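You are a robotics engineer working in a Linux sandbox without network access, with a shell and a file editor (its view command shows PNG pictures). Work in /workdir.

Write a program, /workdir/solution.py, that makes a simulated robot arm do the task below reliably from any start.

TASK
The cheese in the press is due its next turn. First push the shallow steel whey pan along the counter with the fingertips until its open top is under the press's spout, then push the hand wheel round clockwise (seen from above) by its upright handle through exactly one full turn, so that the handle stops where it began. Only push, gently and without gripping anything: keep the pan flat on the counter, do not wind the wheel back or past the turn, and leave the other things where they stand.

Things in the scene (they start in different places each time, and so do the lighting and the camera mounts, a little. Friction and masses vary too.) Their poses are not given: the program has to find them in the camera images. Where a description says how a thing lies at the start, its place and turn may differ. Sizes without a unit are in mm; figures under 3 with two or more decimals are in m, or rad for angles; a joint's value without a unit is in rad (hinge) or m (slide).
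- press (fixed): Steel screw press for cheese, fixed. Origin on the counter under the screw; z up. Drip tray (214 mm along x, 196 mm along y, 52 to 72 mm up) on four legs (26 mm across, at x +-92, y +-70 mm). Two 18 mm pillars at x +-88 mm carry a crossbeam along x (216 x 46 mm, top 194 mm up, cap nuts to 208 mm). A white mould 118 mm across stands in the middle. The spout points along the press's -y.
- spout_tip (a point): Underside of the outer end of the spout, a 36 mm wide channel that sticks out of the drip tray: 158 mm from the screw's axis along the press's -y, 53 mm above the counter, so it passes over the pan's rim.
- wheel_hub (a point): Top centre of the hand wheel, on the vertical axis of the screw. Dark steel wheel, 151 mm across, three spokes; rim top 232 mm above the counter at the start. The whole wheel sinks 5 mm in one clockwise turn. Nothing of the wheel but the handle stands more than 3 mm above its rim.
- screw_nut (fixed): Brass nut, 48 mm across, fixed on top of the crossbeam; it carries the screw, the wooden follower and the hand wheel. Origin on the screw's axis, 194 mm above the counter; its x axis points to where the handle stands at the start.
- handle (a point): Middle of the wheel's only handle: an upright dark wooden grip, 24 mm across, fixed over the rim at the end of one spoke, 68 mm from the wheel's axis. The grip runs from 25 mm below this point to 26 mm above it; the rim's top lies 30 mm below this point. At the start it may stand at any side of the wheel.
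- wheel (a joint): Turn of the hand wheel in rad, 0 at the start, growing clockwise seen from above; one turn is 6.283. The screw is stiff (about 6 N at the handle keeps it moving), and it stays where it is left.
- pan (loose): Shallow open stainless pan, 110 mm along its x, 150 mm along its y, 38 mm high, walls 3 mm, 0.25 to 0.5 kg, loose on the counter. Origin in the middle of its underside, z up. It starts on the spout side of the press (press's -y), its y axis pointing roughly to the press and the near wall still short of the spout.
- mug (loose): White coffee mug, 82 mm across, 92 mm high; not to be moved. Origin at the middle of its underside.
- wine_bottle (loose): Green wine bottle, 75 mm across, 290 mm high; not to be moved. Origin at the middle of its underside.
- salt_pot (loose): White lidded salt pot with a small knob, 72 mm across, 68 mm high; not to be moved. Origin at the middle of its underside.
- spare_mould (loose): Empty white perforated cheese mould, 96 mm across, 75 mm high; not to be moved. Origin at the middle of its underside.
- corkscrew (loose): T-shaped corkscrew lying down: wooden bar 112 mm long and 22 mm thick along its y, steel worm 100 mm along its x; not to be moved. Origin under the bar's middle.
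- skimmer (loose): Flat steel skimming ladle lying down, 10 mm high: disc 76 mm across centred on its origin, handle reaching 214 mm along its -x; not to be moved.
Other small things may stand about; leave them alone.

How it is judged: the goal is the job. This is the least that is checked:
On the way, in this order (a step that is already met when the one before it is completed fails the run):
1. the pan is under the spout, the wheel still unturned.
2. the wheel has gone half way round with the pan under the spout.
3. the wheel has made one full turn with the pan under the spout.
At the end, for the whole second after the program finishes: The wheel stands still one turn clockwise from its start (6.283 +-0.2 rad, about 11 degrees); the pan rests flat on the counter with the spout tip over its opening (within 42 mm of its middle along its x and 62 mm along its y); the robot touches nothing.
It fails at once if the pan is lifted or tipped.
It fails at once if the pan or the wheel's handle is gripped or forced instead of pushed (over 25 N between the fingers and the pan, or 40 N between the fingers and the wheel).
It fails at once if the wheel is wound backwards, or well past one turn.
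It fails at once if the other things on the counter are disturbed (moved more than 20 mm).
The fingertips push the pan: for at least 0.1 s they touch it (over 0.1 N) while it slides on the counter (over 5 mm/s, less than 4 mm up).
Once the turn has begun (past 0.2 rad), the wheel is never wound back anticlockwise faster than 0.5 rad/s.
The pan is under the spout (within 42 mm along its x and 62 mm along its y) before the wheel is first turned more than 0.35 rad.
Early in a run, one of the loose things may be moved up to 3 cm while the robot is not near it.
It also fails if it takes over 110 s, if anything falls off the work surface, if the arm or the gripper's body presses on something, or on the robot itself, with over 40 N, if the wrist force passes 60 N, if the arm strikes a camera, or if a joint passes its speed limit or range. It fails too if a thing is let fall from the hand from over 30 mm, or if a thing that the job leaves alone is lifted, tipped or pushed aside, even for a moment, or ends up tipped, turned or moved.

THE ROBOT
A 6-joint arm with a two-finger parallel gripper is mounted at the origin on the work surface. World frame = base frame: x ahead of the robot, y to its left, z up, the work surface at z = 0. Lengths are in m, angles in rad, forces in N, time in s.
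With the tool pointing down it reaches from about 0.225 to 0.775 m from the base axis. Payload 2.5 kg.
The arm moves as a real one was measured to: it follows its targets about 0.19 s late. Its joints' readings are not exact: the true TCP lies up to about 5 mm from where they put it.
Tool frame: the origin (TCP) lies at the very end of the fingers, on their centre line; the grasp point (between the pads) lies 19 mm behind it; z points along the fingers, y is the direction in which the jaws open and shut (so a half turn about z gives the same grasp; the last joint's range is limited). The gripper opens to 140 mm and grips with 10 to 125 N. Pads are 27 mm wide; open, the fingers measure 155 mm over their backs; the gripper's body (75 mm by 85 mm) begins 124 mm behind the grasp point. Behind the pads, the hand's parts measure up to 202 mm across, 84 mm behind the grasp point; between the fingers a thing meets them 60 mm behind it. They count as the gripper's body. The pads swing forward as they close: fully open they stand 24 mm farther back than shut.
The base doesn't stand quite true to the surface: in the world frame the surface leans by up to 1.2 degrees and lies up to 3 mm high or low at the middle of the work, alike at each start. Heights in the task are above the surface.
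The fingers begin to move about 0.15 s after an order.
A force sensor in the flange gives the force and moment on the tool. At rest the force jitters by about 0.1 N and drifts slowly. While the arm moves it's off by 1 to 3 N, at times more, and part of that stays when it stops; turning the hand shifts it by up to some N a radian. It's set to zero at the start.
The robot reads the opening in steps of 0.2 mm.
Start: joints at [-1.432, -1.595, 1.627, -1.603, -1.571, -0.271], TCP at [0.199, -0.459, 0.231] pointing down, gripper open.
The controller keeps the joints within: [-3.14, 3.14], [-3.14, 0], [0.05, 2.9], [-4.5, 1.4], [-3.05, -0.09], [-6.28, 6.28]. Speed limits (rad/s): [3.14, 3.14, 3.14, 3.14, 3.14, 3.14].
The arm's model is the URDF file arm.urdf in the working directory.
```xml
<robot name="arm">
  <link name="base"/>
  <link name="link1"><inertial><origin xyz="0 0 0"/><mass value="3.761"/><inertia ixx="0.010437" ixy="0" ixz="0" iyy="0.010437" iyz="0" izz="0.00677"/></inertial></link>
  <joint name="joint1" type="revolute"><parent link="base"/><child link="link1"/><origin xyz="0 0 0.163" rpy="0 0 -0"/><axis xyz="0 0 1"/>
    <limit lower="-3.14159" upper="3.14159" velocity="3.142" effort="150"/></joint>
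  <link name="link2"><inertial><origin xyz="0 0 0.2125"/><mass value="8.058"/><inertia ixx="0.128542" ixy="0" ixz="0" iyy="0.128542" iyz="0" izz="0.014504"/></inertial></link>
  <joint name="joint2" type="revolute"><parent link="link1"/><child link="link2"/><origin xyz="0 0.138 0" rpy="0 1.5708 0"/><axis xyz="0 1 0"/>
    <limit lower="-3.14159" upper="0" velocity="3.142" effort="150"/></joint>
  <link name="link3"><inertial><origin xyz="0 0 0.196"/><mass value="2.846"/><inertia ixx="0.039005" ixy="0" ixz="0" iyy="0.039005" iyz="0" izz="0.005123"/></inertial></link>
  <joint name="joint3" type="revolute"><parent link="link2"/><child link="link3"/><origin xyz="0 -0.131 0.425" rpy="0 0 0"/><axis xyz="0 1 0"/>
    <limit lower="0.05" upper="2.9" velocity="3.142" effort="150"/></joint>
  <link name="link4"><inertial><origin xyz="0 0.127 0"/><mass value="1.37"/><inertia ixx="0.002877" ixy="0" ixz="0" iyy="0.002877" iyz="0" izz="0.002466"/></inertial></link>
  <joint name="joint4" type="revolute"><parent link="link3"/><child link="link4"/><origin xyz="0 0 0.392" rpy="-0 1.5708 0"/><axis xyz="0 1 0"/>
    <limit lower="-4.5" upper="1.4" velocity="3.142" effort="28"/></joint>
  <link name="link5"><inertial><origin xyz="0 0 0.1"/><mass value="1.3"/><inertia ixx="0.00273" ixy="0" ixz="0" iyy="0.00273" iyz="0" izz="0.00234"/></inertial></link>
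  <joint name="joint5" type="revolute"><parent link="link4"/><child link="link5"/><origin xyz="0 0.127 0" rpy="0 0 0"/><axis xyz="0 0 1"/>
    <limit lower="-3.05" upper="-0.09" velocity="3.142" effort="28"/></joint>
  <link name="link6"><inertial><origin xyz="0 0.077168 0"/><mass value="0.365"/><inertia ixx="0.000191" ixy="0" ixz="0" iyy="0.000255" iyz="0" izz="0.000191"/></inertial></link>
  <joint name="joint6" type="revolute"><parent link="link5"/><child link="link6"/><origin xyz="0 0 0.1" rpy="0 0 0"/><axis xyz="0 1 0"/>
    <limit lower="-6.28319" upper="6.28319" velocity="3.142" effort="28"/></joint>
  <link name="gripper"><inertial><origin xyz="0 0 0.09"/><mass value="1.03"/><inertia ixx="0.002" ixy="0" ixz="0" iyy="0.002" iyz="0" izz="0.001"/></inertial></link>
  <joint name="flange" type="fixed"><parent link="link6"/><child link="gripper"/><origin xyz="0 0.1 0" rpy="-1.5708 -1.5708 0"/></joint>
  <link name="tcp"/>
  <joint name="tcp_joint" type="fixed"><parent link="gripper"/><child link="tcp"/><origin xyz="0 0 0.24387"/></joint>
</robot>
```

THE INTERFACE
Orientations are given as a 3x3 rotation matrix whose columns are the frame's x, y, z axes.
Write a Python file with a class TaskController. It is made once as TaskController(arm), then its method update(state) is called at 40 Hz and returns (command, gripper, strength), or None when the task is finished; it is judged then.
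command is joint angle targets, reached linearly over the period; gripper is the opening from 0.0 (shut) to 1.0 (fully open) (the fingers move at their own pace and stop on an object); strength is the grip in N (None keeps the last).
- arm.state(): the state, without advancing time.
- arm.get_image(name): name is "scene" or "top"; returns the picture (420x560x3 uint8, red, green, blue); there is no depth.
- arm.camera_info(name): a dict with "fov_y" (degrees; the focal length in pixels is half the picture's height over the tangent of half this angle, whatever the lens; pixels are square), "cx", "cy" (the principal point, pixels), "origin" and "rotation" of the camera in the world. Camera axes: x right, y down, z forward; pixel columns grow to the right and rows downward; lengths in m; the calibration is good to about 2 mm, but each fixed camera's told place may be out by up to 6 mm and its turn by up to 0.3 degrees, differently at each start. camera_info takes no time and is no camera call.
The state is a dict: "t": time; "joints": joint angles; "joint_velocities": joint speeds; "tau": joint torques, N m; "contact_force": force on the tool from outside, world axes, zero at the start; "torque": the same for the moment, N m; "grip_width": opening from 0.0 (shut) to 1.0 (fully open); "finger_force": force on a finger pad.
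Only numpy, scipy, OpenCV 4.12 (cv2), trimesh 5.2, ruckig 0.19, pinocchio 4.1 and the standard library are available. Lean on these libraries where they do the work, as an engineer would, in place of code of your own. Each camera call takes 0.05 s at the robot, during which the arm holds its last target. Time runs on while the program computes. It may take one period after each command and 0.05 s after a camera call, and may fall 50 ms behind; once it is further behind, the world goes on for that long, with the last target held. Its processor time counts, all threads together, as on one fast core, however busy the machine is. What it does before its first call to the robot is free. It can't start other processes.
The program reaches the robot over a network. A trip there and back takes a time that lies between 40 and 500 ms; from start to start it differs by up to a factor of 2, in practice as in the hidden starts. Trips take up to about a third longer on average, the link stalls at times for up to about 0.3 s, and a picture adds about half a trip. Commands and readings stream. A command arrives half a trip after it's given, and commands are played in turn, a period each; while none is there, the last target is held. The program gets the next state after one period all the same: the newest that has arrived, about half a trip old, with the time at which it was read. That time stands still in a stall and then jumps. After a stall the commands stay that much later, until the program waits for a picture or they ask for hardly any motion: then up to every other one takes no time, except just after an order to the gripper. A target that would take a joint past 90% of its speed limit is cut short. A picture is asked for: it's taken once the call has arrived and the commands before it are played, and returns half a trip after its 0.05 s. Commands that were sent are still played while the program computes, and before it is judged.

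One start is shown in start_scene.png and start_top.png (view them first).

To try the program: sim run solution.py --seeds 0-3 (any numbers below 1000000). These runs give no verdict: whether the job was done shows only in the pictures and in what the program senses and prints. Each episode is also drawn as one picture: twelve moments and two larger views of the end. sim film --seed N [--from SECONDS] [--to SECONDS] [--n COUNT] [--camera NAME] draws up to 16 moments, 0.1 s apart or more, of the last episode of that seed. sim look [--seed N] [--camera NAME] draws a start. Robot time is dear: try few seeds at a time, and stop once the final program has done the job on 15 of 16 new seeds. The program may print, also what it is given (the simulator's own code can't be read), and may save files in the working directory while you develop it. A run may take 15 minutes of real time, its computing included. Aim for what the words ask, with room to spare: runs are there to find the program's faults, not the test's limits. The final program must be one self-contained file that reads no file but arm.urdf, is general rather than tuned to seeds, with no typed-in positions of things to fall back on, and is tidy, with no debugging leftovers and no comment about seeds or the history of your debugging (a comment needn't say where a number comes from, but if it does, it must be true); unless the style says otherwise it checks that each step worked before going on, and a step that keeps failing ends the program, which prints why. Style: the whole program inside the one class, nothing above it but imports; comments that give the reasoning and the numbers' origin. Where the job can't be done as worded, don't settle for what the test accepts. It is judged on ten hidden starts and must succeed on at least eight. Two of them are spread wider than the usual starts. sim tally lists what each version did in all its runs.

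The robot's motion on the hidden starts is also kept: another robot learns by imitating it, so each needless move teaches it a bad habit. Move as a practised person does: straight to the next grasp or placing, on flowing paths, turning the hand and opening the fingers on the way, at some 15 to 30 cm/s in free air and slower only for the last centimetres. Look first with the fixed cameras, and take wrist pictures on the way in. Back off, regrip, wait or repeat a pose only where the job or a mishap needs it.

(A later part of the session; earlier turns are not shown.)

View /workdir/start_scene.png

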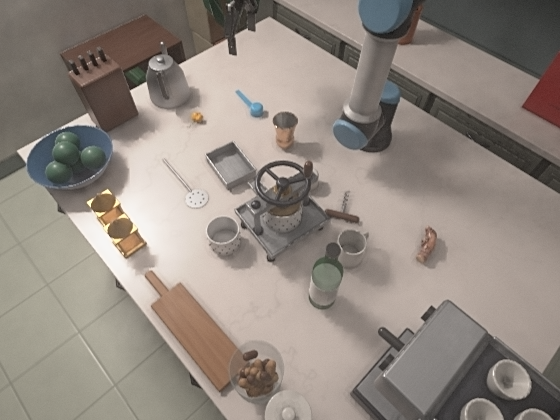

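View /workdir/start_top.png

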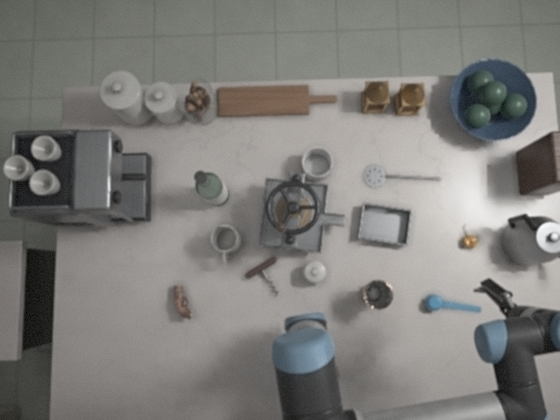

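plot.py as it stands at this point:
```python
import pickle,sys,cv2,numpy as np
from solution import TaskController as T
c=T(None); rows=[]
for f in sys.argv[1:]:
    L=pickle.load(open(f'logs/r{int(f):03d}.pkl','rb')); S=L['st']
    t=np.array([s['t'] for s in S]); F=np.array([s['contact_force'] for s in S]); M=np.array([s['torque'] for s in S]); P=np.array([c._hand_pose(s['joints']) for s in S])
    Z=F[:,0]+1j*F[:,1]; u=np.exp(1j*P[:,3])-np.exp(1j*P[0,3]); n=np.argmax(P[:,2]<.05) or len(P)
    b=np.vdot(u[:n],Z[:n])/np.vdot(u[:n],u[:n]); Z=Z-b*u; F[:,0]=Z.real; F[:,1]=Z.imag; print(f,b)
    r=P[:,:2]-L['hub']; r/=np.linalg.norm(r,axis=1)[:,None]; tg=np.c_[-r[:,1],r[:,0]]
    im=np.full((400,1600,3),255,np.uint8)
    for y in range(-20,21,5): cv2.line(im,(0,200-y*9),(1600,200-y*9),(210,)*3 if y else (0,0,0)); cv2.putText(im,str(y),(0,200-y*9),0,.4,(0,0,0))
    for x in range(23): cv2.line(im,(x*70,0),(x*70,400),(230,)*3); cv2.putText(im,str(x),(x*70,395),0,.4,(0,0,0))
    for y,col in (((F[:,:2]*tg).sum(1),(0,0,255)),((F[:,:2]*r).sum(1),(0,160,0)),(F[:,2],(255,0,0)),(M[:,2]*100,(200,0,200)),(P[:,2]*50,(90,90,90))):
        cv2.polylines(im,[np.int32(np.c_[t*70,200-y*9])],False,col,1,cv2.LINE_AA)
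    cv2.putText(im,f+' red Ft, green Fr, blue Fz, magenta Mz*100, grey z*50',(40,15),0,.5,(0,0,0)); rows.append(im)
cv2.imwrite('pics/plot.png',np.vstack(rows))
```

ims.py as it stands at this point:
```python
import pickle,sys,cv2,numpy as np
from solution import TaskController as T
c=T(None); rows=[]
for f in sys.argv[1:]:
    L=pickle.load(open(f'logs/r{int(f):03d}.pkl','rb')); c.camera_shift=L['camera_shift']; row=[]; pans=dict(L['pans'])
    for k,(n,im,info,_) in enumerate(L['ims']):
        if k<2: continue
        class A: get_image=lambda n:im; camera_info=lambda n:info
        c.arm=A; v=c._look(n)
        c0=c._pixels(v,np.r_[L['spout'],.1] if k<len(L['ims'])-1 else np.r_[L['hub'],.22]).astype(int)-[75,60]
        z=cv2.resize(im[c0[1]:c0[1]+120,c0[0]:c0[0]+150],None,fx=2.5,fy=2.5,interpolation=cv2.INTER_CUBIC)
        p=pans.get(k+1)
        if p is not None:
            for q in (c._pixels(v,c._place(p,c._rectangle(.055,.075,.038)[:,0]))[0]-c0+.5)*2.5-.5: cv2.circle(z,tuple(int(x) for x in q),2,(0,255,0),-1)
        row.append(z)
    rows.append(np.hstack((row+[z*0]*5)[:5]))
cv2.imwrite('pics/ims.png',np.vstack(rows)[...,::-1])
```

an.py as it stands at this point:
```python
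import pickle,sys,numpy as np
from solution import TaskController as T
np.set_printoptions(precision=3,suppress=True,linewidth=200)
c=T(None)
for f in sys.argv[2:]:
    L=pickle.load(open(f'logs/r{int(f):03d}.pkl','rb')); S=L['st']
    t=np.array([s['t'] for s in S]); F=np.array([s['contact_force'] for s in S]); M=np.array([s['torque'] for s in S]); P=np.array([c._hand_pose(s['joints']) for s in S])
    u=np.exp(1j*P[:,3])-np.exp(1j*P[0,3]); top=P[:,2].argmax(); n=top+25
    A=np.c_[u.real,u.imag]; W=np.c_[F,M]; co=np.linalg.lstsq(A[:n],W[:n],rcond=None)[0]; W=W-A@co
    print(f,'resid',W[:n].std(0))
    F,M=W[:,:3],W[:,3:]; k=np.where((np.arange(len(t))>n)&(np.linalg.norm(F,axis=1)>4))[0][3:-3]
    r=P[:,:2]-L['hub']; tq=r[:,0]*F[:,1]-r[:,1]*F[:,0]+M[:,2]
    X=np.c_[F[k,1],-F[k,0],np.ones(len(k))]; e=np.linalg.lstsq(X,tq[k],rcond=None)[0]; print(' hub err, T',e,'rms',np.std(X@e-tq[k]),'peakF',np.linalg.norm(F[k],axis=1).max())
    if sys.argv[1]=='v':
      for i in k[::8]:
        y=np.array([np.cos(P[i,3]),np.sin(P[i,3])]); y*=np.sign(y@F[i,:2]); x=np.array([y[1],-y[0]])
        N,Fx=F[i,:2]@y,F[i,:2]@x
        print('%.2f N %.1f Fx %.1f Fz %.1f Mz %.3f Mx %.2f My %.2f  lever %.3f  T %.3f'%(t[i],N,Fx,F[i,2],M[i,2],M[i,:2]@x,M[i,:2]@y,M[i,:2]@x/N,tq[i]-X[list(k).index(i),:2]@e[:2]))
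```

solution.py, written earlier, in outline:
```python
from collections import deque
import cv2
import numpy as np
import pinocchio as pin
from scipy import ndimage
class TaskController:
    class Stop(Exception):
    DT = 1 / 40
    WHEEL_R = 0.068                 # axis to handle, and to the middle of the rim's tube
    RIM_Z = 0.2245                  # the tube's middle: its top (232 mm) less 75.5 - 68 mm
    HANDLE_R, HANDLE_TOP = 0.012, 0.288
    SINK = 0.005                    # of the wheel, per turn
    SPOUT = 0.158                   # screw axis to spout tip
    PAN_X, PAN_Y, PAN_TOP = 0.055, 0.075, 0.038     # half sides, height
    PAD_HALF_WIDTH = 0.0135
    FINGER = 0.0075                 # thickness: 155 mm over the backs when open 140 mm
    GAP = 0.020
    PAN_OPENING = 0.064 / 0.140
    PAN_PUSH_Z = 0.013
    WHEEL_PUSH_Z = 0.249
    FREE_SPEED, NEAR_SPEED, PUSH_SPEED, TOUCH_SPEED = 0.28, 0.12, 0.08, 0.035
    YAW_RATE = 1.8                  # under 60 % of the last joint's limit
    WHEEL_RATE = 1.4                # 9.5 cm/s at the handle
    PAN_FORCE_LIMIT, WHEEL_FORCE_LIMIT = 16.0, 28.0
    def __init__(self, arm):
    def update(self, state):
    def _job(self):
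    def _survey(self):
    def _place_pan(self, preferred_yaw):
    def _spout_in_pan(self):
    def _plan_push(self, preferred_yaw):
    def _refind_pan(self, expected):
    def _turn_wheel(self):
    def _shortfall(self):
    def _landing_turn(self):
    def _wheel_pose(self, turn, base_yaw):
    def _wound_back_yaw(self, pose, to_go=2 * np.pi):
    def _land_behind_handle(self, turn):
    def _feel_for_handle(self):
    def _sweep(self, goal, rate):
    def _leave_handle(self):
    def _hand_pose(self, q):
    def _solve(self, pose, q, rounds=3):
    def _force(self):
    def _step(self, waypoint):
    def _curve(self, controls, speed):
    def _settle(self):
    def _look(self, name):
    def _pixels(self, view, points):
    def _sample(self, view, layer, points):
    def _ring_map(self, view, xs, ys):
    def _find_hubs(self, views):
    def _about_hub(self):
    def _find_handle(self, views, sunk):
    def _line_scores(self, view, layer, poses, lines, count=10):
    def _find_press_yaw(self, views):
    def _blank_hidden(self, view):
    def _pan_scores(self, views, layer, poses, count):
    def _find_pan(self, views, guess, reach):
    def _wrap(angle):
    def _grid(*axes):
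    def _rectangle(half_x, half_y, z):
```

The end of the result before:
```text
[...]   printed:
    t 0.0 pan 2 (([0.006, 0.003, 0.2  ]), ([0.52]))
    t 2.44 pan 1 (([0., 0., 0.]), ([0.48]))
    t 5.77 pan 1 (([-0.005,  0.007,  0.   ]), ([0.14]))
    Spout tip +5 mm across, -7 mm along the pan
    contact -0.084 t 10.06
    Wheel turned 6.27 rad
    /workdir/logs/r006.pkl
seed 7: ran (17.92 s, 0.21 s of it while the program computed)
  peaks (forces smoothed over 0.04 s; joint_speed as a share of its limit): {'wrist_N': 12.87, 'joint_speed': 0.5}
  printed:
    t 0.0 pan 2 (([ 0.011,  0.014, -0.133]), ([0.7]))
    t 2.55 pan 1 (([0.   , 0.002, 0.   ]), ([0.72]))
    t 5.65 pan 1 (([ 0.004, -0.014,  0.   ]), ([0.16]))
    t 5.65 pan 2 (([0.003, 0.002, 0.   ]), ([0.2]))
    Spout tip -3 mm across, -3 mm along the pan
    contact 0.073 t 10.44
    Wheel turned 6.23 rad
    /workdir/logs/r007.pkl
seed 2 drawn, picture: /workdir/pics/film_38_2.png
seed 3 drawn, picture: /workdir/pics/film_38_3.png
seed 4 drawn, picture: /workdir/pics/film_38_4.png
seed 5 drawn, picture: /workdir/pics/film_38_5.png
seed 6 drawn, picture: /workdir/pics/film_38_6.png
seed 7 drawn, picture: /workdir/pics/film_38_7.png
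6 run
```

```bash
cd /workdir; python plot.py 2 3 5 7; python ims.py 2 3 4 5 6 7; python an.py q 2 3 4 5 6 7; python - <<'E'
import pickle
for i in range(1,8): L=pickle.load(open(f'logs/r{i:03d}.pkl','rb')); print(i,L['hub'],L['camera_shift']['top'],L['handle'],L['contact'])
E
```

View /workdir/pics/ims.png

View /workdir/pics/plot.png

```text
2 (-0.30968046244050984-4.005046082972602j)
3 (4.911579962532882+1.0352510383602644j)
5 (-1.8598444707994375-1.013233244186057j)
7 (-3.426061829954305-0.3613583746097013j)
2 resid [0.624 0.649 0.708 0.102 0.043 0.012]
 hub err, T [0.002 0.002 0.439] rms 0.03890837943710152 peakF 12.584898180731882
3 resid [0.56  0.724 0.684 0.129 0.038 0.011]
 hub err, T [ 0.008 -0.002  0.441] rms 0.04510491886077337 peakF 14.40589695175082
4 resid [0.667 0.711 0.726 0.097 0.04  0.009]
 hub err, T [-0.002 -0.004  0.453] rms 0.04341570738400507 peakF 14.532680779670946
5 resid [0.577 0.594 0.717 0.094 0.036 0.008]
 hub err, T [0.003 0.003 0.455] rms 0.03701032801576679 peakF 11.119933063986075
6 resid [0.545 0.63  0.683 0.108 0.046 0.012]
 hub err, T [0.001 0.002 0.484] rms 0.04630590352624846 peakF 12.598568937620362
7 resid [0.665 0.69  0.649 0.079 0.048 0.009]
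 hub err, T [ 0.011 -0.001  0.464] rms 0.04172575147003336 peakF 13.575770027069845
1 [0.5655 0.075 ] [ 0.0045 -0.002   0.    ] -0.5585053606381855 0.05341627439145458
2 [0.514 0.04 ] [0.002 0.001 0.   ] -2.9670597283903604 -0.0674391623555298
3 [0.5865 0.058 ] [0.0025 0.001  0.    ] -2.3736477827122884 -0.16378828345261606
4 [0.5705 0.186 ] [-0.0025  0.006   0.    ] -2.9845130209103035 -0.04192233506556867
5 [0.5835 0.0255] [0.0025 0.0055 0.    ] -2.0943951023931953 -0.08585689708473895
6 [0.5605 0.0865] [0.0045 0.0015 0.    ] -1.2915436464758039 -0.08378287016549421
7 [0.5505 0.1685] [-0.0015  0.0025  0.    ] 2.059488517353309 0.07263171859895662
```

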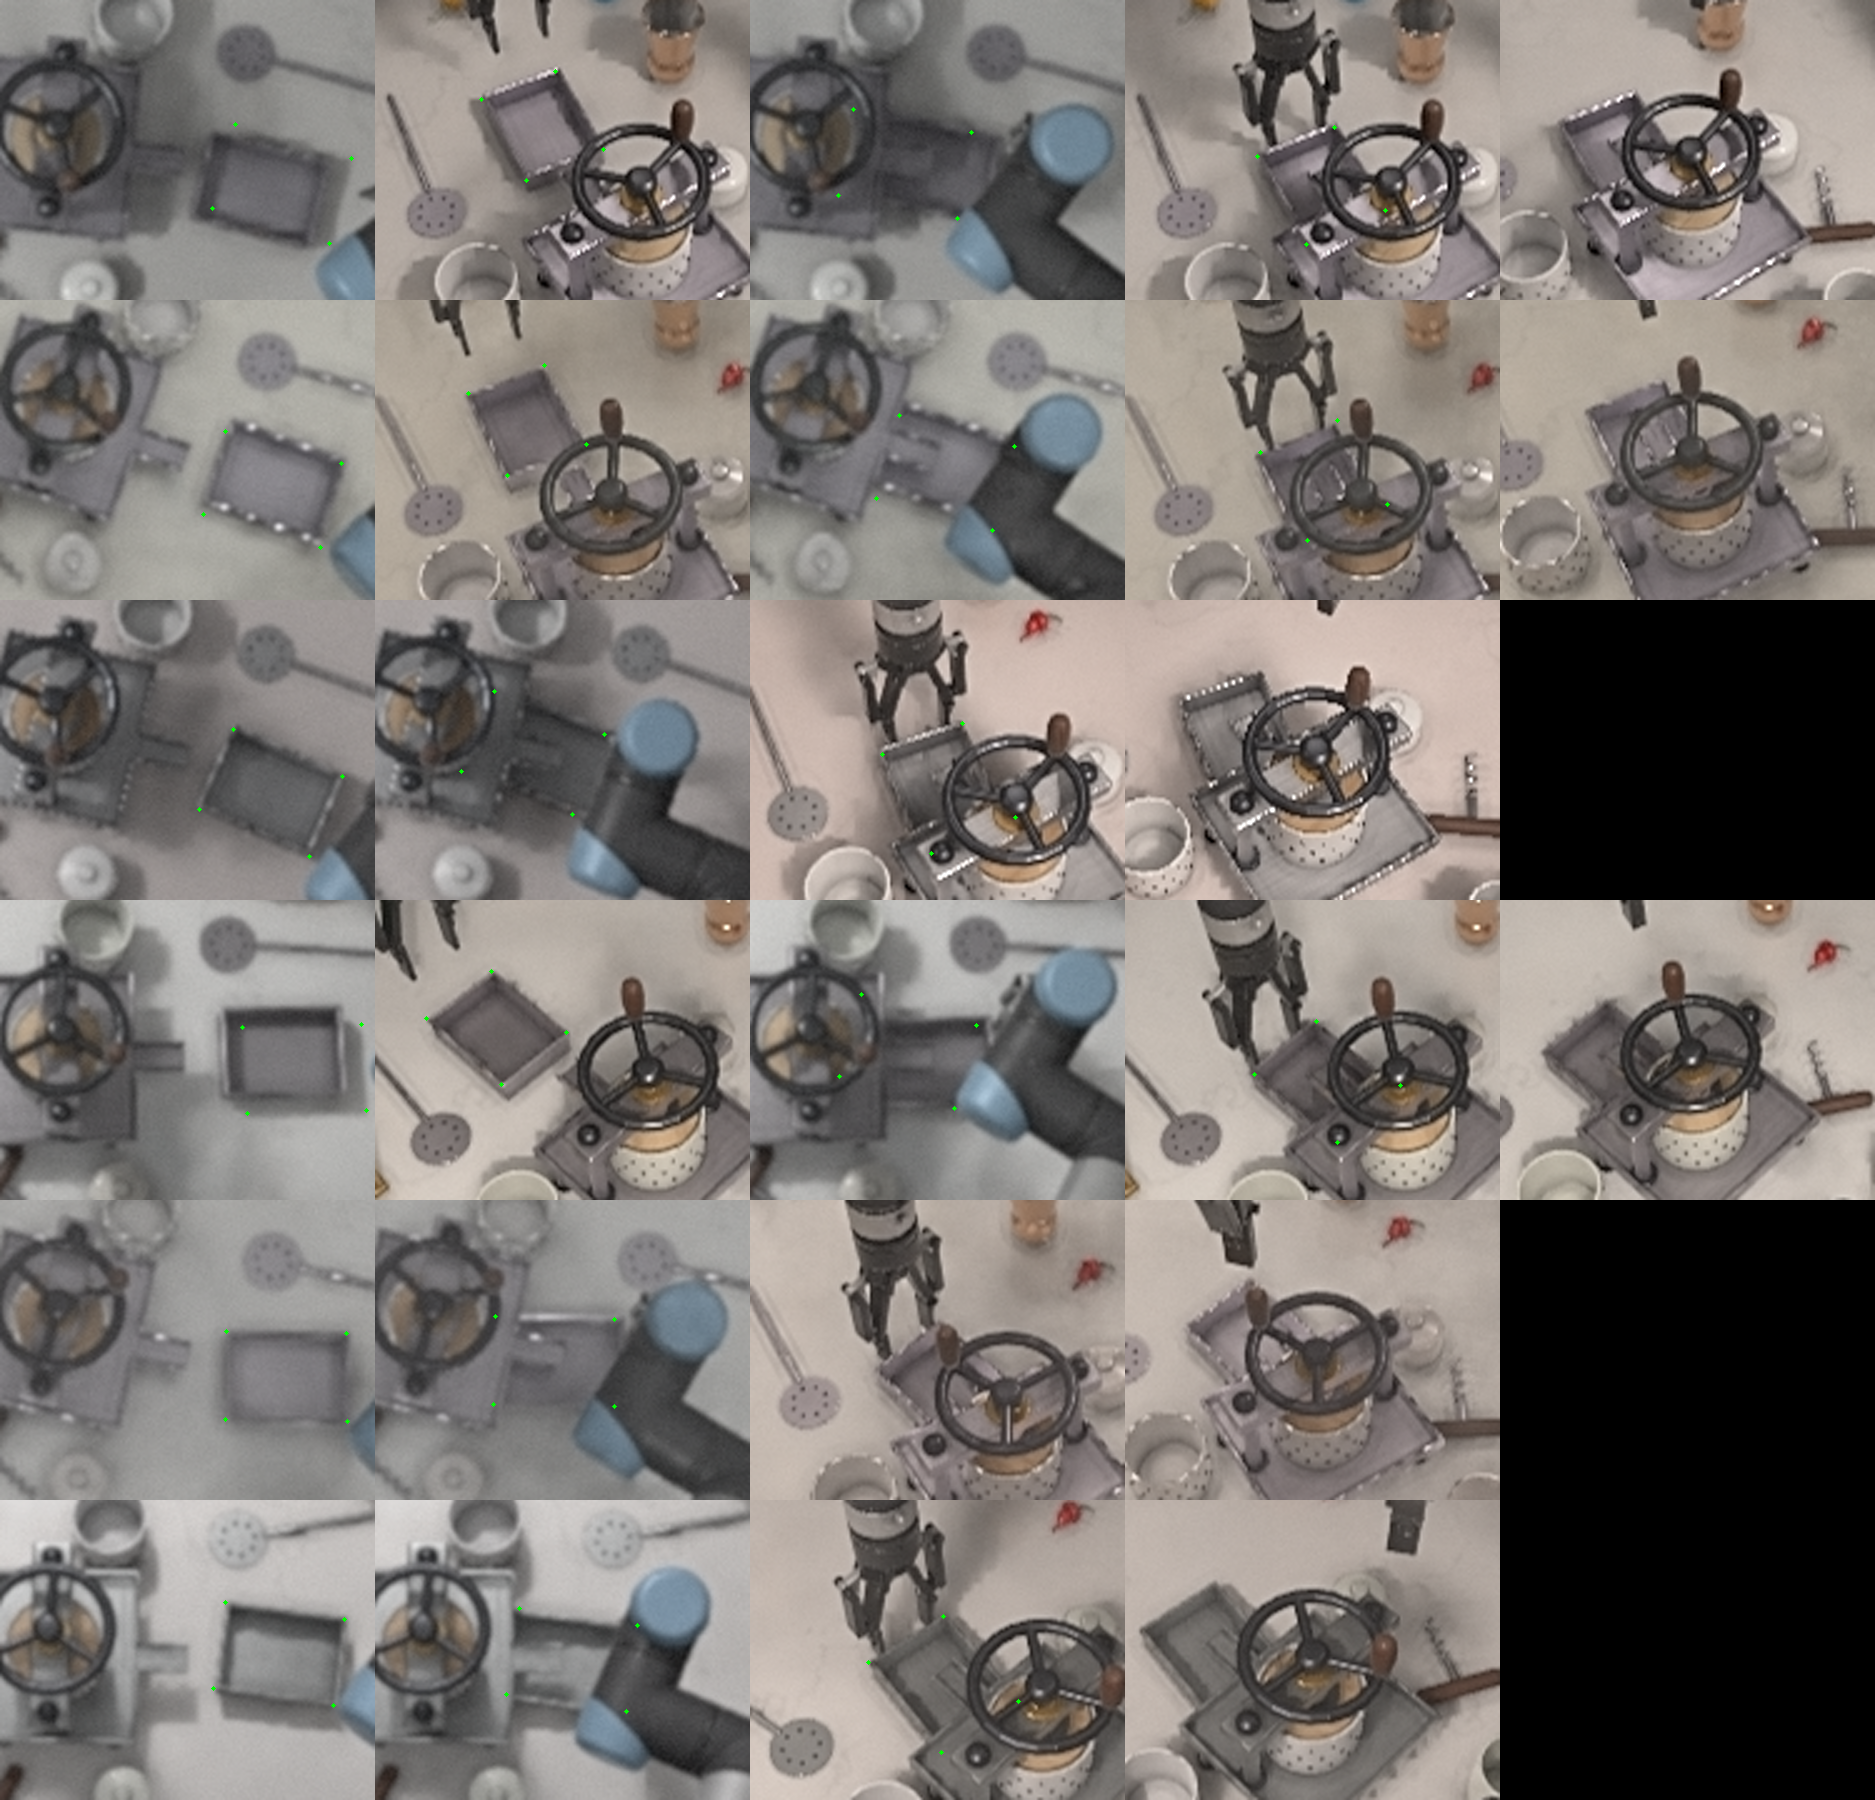

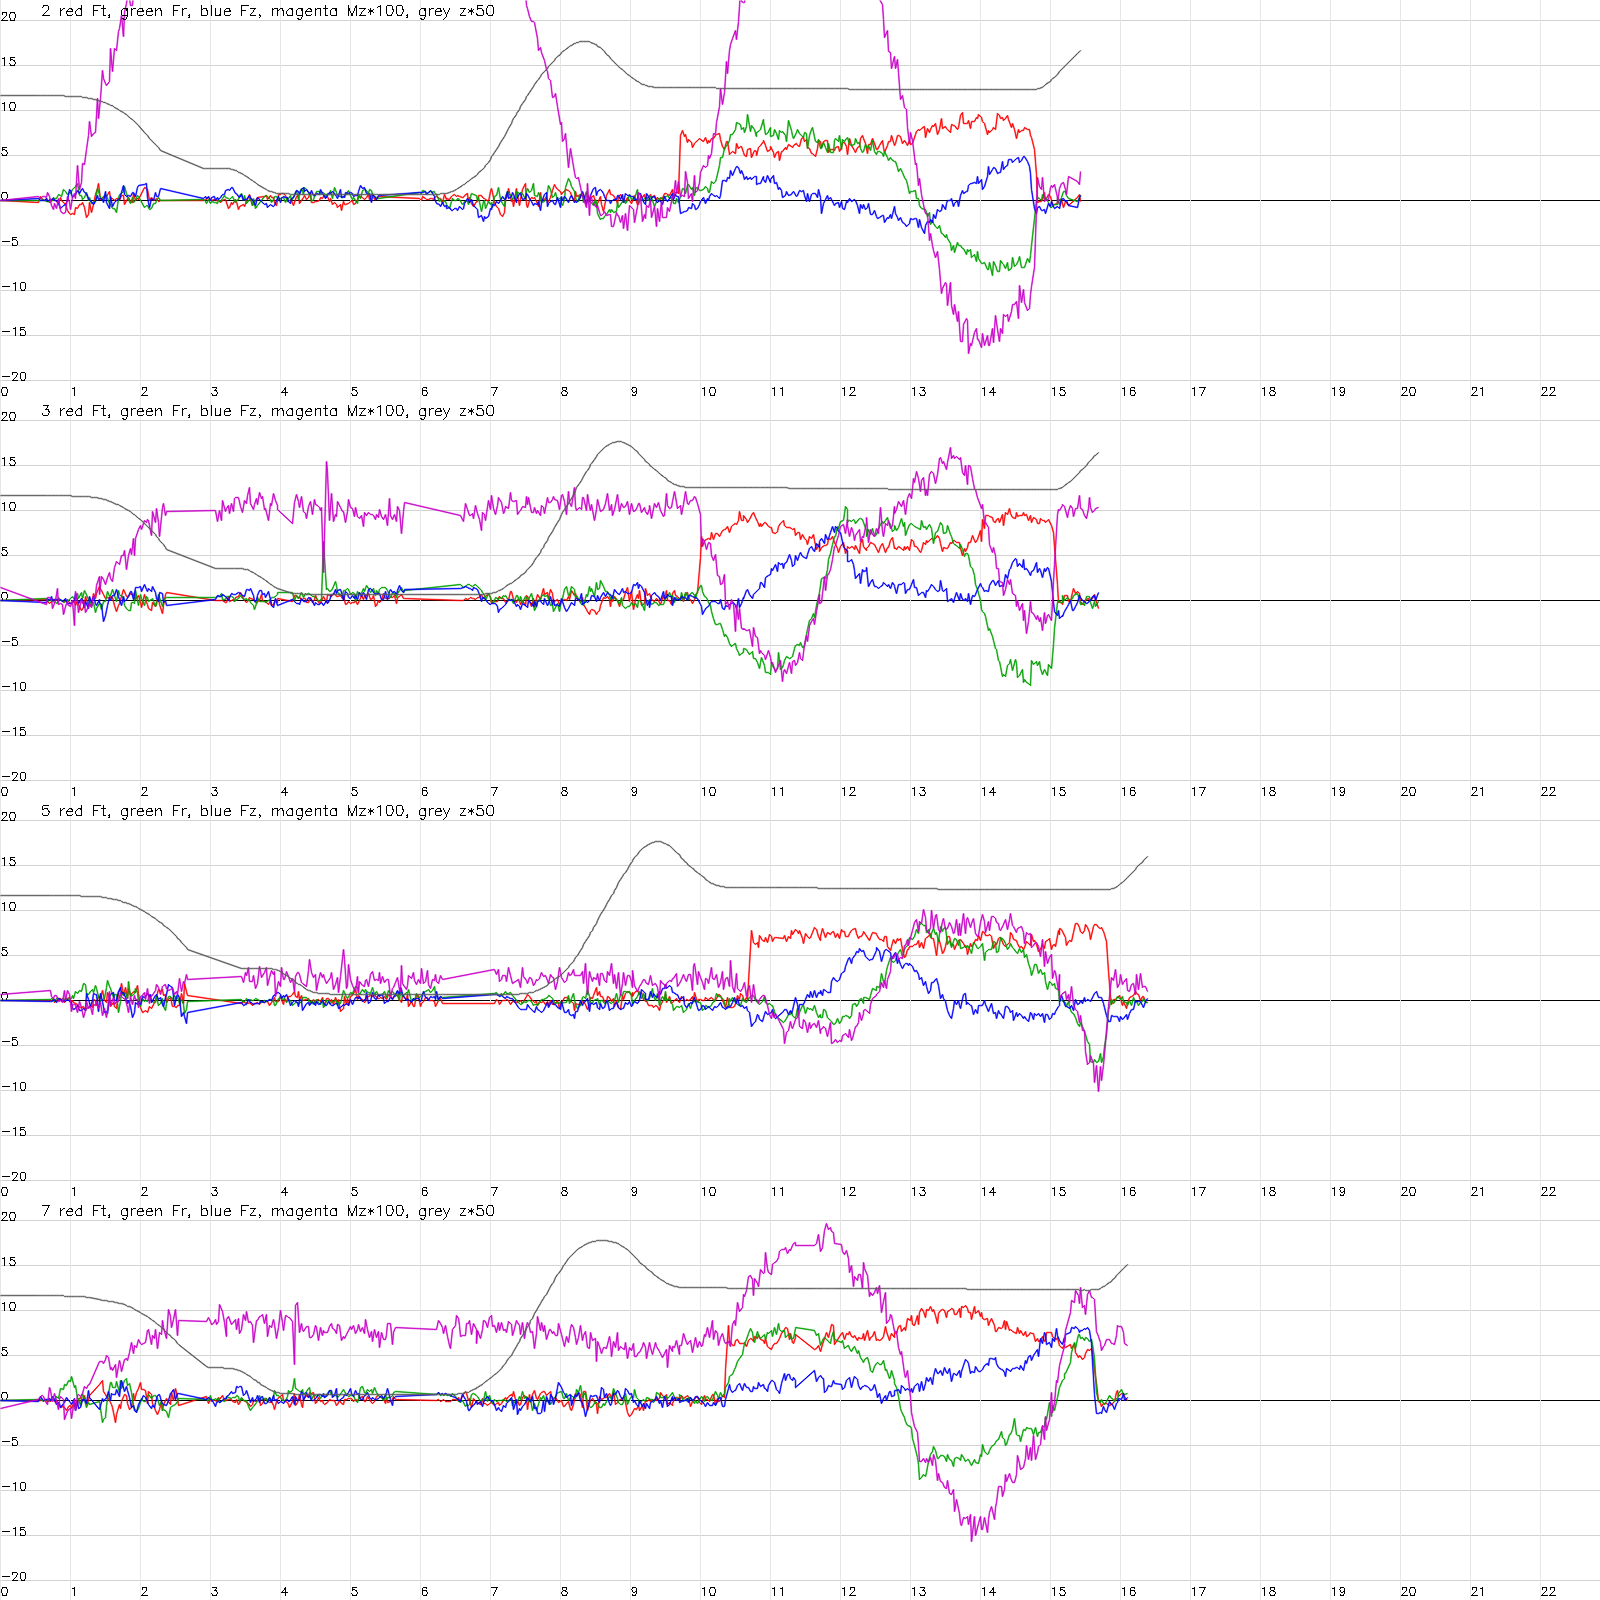

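```bash
cd /workdir; cat > ev.py <<'E'
import pickle,glob,numpy as np,cv2,sys
from solution import TaskController as T
np.set_printoptions(precision=1,suppress=True,linewidth=220)
class A:
    def __init__(s,d): s.d=d
    def get_image(s,n): return s.d[n]
    def camera_info(s,n): return s.d[n+'_info']
def mk(sat,inner,blur,slack):
  class C(T):
    def _look(s,n):
        v=super()._look(n); soft=cv2.GaussianBlur(v['grey'],(0,0),blur)
        gx, gy = (cv2.Sobel(soft, cv2.CV_32F, i, 1 - i, scale=0.125) for i in (1, 0))
        e=np.dstack([gx * gx - gy * gy, 2 * gx * gy]) / (gx * gx + gy * gy + sat ** 2)[..., None]
        v['edges']=cv2.GaussianBlur(e,(0,0),slack) if slack else e; v['wide_edges']=cv2.GaussianBlur(e,(0,0),1.3); return v
    def _pan_scores(self, views, layer, poses, count):
        if not inner: return super()._pan_scores(views,layer,poses,count)
        rim = self._rectangle(self.PAN_X - 0.001, self.PAN_Y - 0.001, self.PAN_TOP)
        foot = self._rectangle(self.PAN_X, self.PAN_Y, 0.0); floor=self._rectangle(self.PAN_X-.003, self.PAN_Y-.003, 0.003)
        middle = poses.mean(axis=0); walls = self._place(middle, foot.mean(axis=1))[0, :, :2]; total=0
        for view in views:
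            facing = ((walls - middle[:2]) * (view["origin"][:2] - walls)).sum(axis=1) > 0
            low=np.where(facing[:,None,None],foot,floor)
            sc=self._line_scores(view,layer,poses,np.vstack([rim,low]),count)
            if inner==1: sides=(sc[:,:4]+sc[:,4:])/2
            elif inner==2: sides=sc
            else: w=np.where(facing,.5,.3); sides=sc[:,:4]*(1-w)+sc[:,4:]*w
            total += np.sqrt(np.clip(sides, 0, None) + 0.02).mean(axis=1) ** 2
        return total/len(views)
  return C
D=[pickle.load(open(f,'rb')) for f in sorted(glob.glob('data/p*'))]
Ls=[pickle.load(open(f,'rb')) for f in sorted(glob.glob('logs/r*'))[2:]]
for cfg in [(.04,0,.7,0),(.04,1,.7,0),(.04,2,.7,0),(.04,3,.7,0),(.08,0,.7,0),(.08,1,.7,0),(.08,3,.7,0),(.08,3,.5,.7),(.15,3,.7,0),(.15,1,.7,0)]:
    C=mk(*cfg); E=[]
    for d in D:
        c=C(A(d)); c.q=d['st']['joints']; c._survey(); V=[c._look(n) for n in ('top','scene')]
        r=[c._find_pan([v],c.pan,(.04,.04,.3)) for v in V]
        E.append([1e3*np.hypot(*(x-c.pan)[:2]) if x is not None else 99 for x in r])
    E=np.array(E); P=[];S=[]
    for L in Ls:
        k,e,q=L['exp'][1]; d={}
        for n,im,info,_ in L['ims'][k:k+2]: d[n]=im; d[n+'_info']=info
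        c=C(A(d)); c.q=q; c.hub=L['hub']; c.press=L['press']; c.camera_shift=L['camera_shift']; V=[c._look(n) for n in ('top','scene')]
        p=c._find_pan(V,e,(.08,.13,.5)); P.append(99 if p is None else 1e3*np.hypot(*(p-e)[:2]))
    print(cfg,'med',np.median(E,0),'>8:',(E>8).sum(0),'max',E.max(0),'post',np.array(P))
E
python ev.py
```

```text
(0.04, 0, 0.7, 0) med [3.3 2.3] >8: [9 1] max [31.9 31.7] post [ 5.2  7.  12.9  8.3 21.5  3.9]
(0.04, 1, 0.7, 0) med [2.8 2.4] >8: [6 5] max [28.2 32.3] post [ 4.7  3.3 10.5  6.6  4.7  5.9]
(0.04, 2, 0.7, 0) med [4.  2.9] >8: [6 8] max [28.2 30.1] post [3.3 3.3 9.9 8.5 4.7 5.9]
(0.04, 3, 0.7, 0) med [2.3 2.3] >8: [7 2] max [31.8 32.2] post [ 4.5  3.3 10.5  6.6  4.6  5.9]
(0.08, 0, 0.7, 0) med [3.3 2.3] >8: [7 1] max [31.3  8.1] post [ 4.5  0.  10.1  2.7  5.2  2.4]
(0.08, 1, 0.7, 0) med [3.3 2.3] >8: [3 2] max [11.1 34.6] post [ 4.5  3.3 10.5  3.3  4.7  5.9]
(0.08, 3, 0.7, 0) med [3.3 2.3] >8: [4 1] max [26.1 32.2] post [ 4.5  3.3 10.1  3.3  4.7  2.4]
(0.08, 3, 0.5, 0.7) med [2.3 2.3] >8: [3 0] max [29.1  6.4] post [4.5 0.  6.5 3.1 4.7 3.9]
(0.15, 3, 0.7, 0) med [2.3 2.3] >8: [1 0] max [8.2 6.4] post [ 4.5 99.   9.2  2.3  4.7  2.4]
(0.15, 1, 0.7, 0) med [4.7 1.2] >8: [4 2] max [ 9.9 36.4] post [  4.5  99.  128.6  99.   99.    2.4]
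```

```bash
cd /workdir; python - <<'E'
s=open('ev.py').read()
i=s.index('for cfg in'); 
s=s[:i]+'''import solution,inspect
src=open('solution.py').read().replace('scores.max() > 0.08','(setattr(self,"sc",scores.max()) or 1)'); ns={}; exec(src,ns); T=ns['TaskController']
for cfg in [(.08,3,.5,.7),(.11,3,.5,.7),(.11,3,.7,0),(.15,3,.5,.7),(.15,3,.5,0),(.15,3,.7,0)]:
    C=mk(*cfg); E=[];S0=[];S1=[];S2=[];Y=[]
    for d in D:
        c=C(A(d)); c.q=d['st']['joints']; c._survey(); S0.append(c.sc); Y.append(c.press[2]); V=[c._look(n) for n in ('top','scene')]
        r=[c._find_pan([v],c.pan,(.04,.04,.3)) for v in V]
        E.append([1e3*np.hypot(*(x-c.pan)[:2]) if x is not None else 99 for x in r])
    E=np.array(E); P=[];S=[]
    for L in Ls:
        k,e,q=L['exp'][1]; d={}
        for n,im,info,_ in L['ims'][k:k+2]: d[n]=im; d[n+'_info']=info
        c=C(A(d)); c.q=q; c.hub=L['hub']; c.press=L['press']; c.camera_shift=L['camera_shift']; V=[c._look(n) for n in ('top','scene')]
        p=c._find_pan(V,e,(.05,.06,.4)); P.append(99 if p is None else 1e3*np.hypot(*(p-e)[:2])); S1.append(c.sc)
        c._find_pan(V,e+[0.0,-.3,0],(.05,.06,.4)); S2.append(c.sc)
    print(cfg,'>8:',(E>8).sum(0),'max',E.max(0),'post',np.array(P),'init min %.2f'%min(S0),np.array(S1)*100,np.array(S2)*100,'yaw',np.array([min(Y),max(Y)]))
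'''
open('ev2.py','w').write(s)
E
python ev2.py
```

```text
(0.08, 3, 0.5, 0.7) >8: [3 0] max [29.1  6.4] post [4.5 0.  6.5 3.1 4.7 3.9] init min 0.27 [13.2  9.3 12.6 12.7 10.6 14.1] [7.7 6.4 7.1 4.  8.  3.1] yaw [-0.6  0.2]
(0.11, 3, 0.5, 0.7) >8: [1 0] max [8.2 5.3] post [4.5 0.  9.2 3.3 4.7 2.4] init min 0.21 [11.2  7.9 11.  10.6  9.  11.9] [6.7 5.3 6.2 3.6 6.8 2.9] yaw [-0.6  0.2]
(0.11, 3, 0.7, 0) >8: [6 0] max [17.3  6.4] post [ 4.5  3.3 10.1  2.3  4.7  2.4] init min 0.21 [12.   8.3 11.1 11.2  9.8 12. ] [7.  5.3 6.2 3.8 6.5 3.1] yaw [-0.6  0.2]
(0.15, 3, 0.5, 0.7) >8: [0 0] max [7.2 5.2] post [ 6.  47.   9.2  2.3  5.2  2.4] init min 0.15 [9.3 6.7 9.3 8.7 7.5 9.8] [5.6 4.4 5.3 3.2 5.4 2.8] yaw [-0.6  0.2]
(0.15, 3, 0.5, 0) >8: [2 0] max [9.9 5.3] post [4.5 0.  9.2 2.3 4.7 2.4] init min 0.17 [10.4  7.3 10.3  9.8  8.6 10.8] [6.1 4.5 5.7 3.4 5.7 2.9] yaw [-0.6  0.2]
(0.15, 3, 0.7, 0) >8: [1 0] max [8.2 6.4] post [ 4.5 47.   9.2  2.3  4.7  2.4] init min 0.15 [9.8 6.9 9.3 9.1 8.  9.8] [5.8 4.3 5.2 3.4 5.5 2.9] yaw [-0.6  0.2]
```

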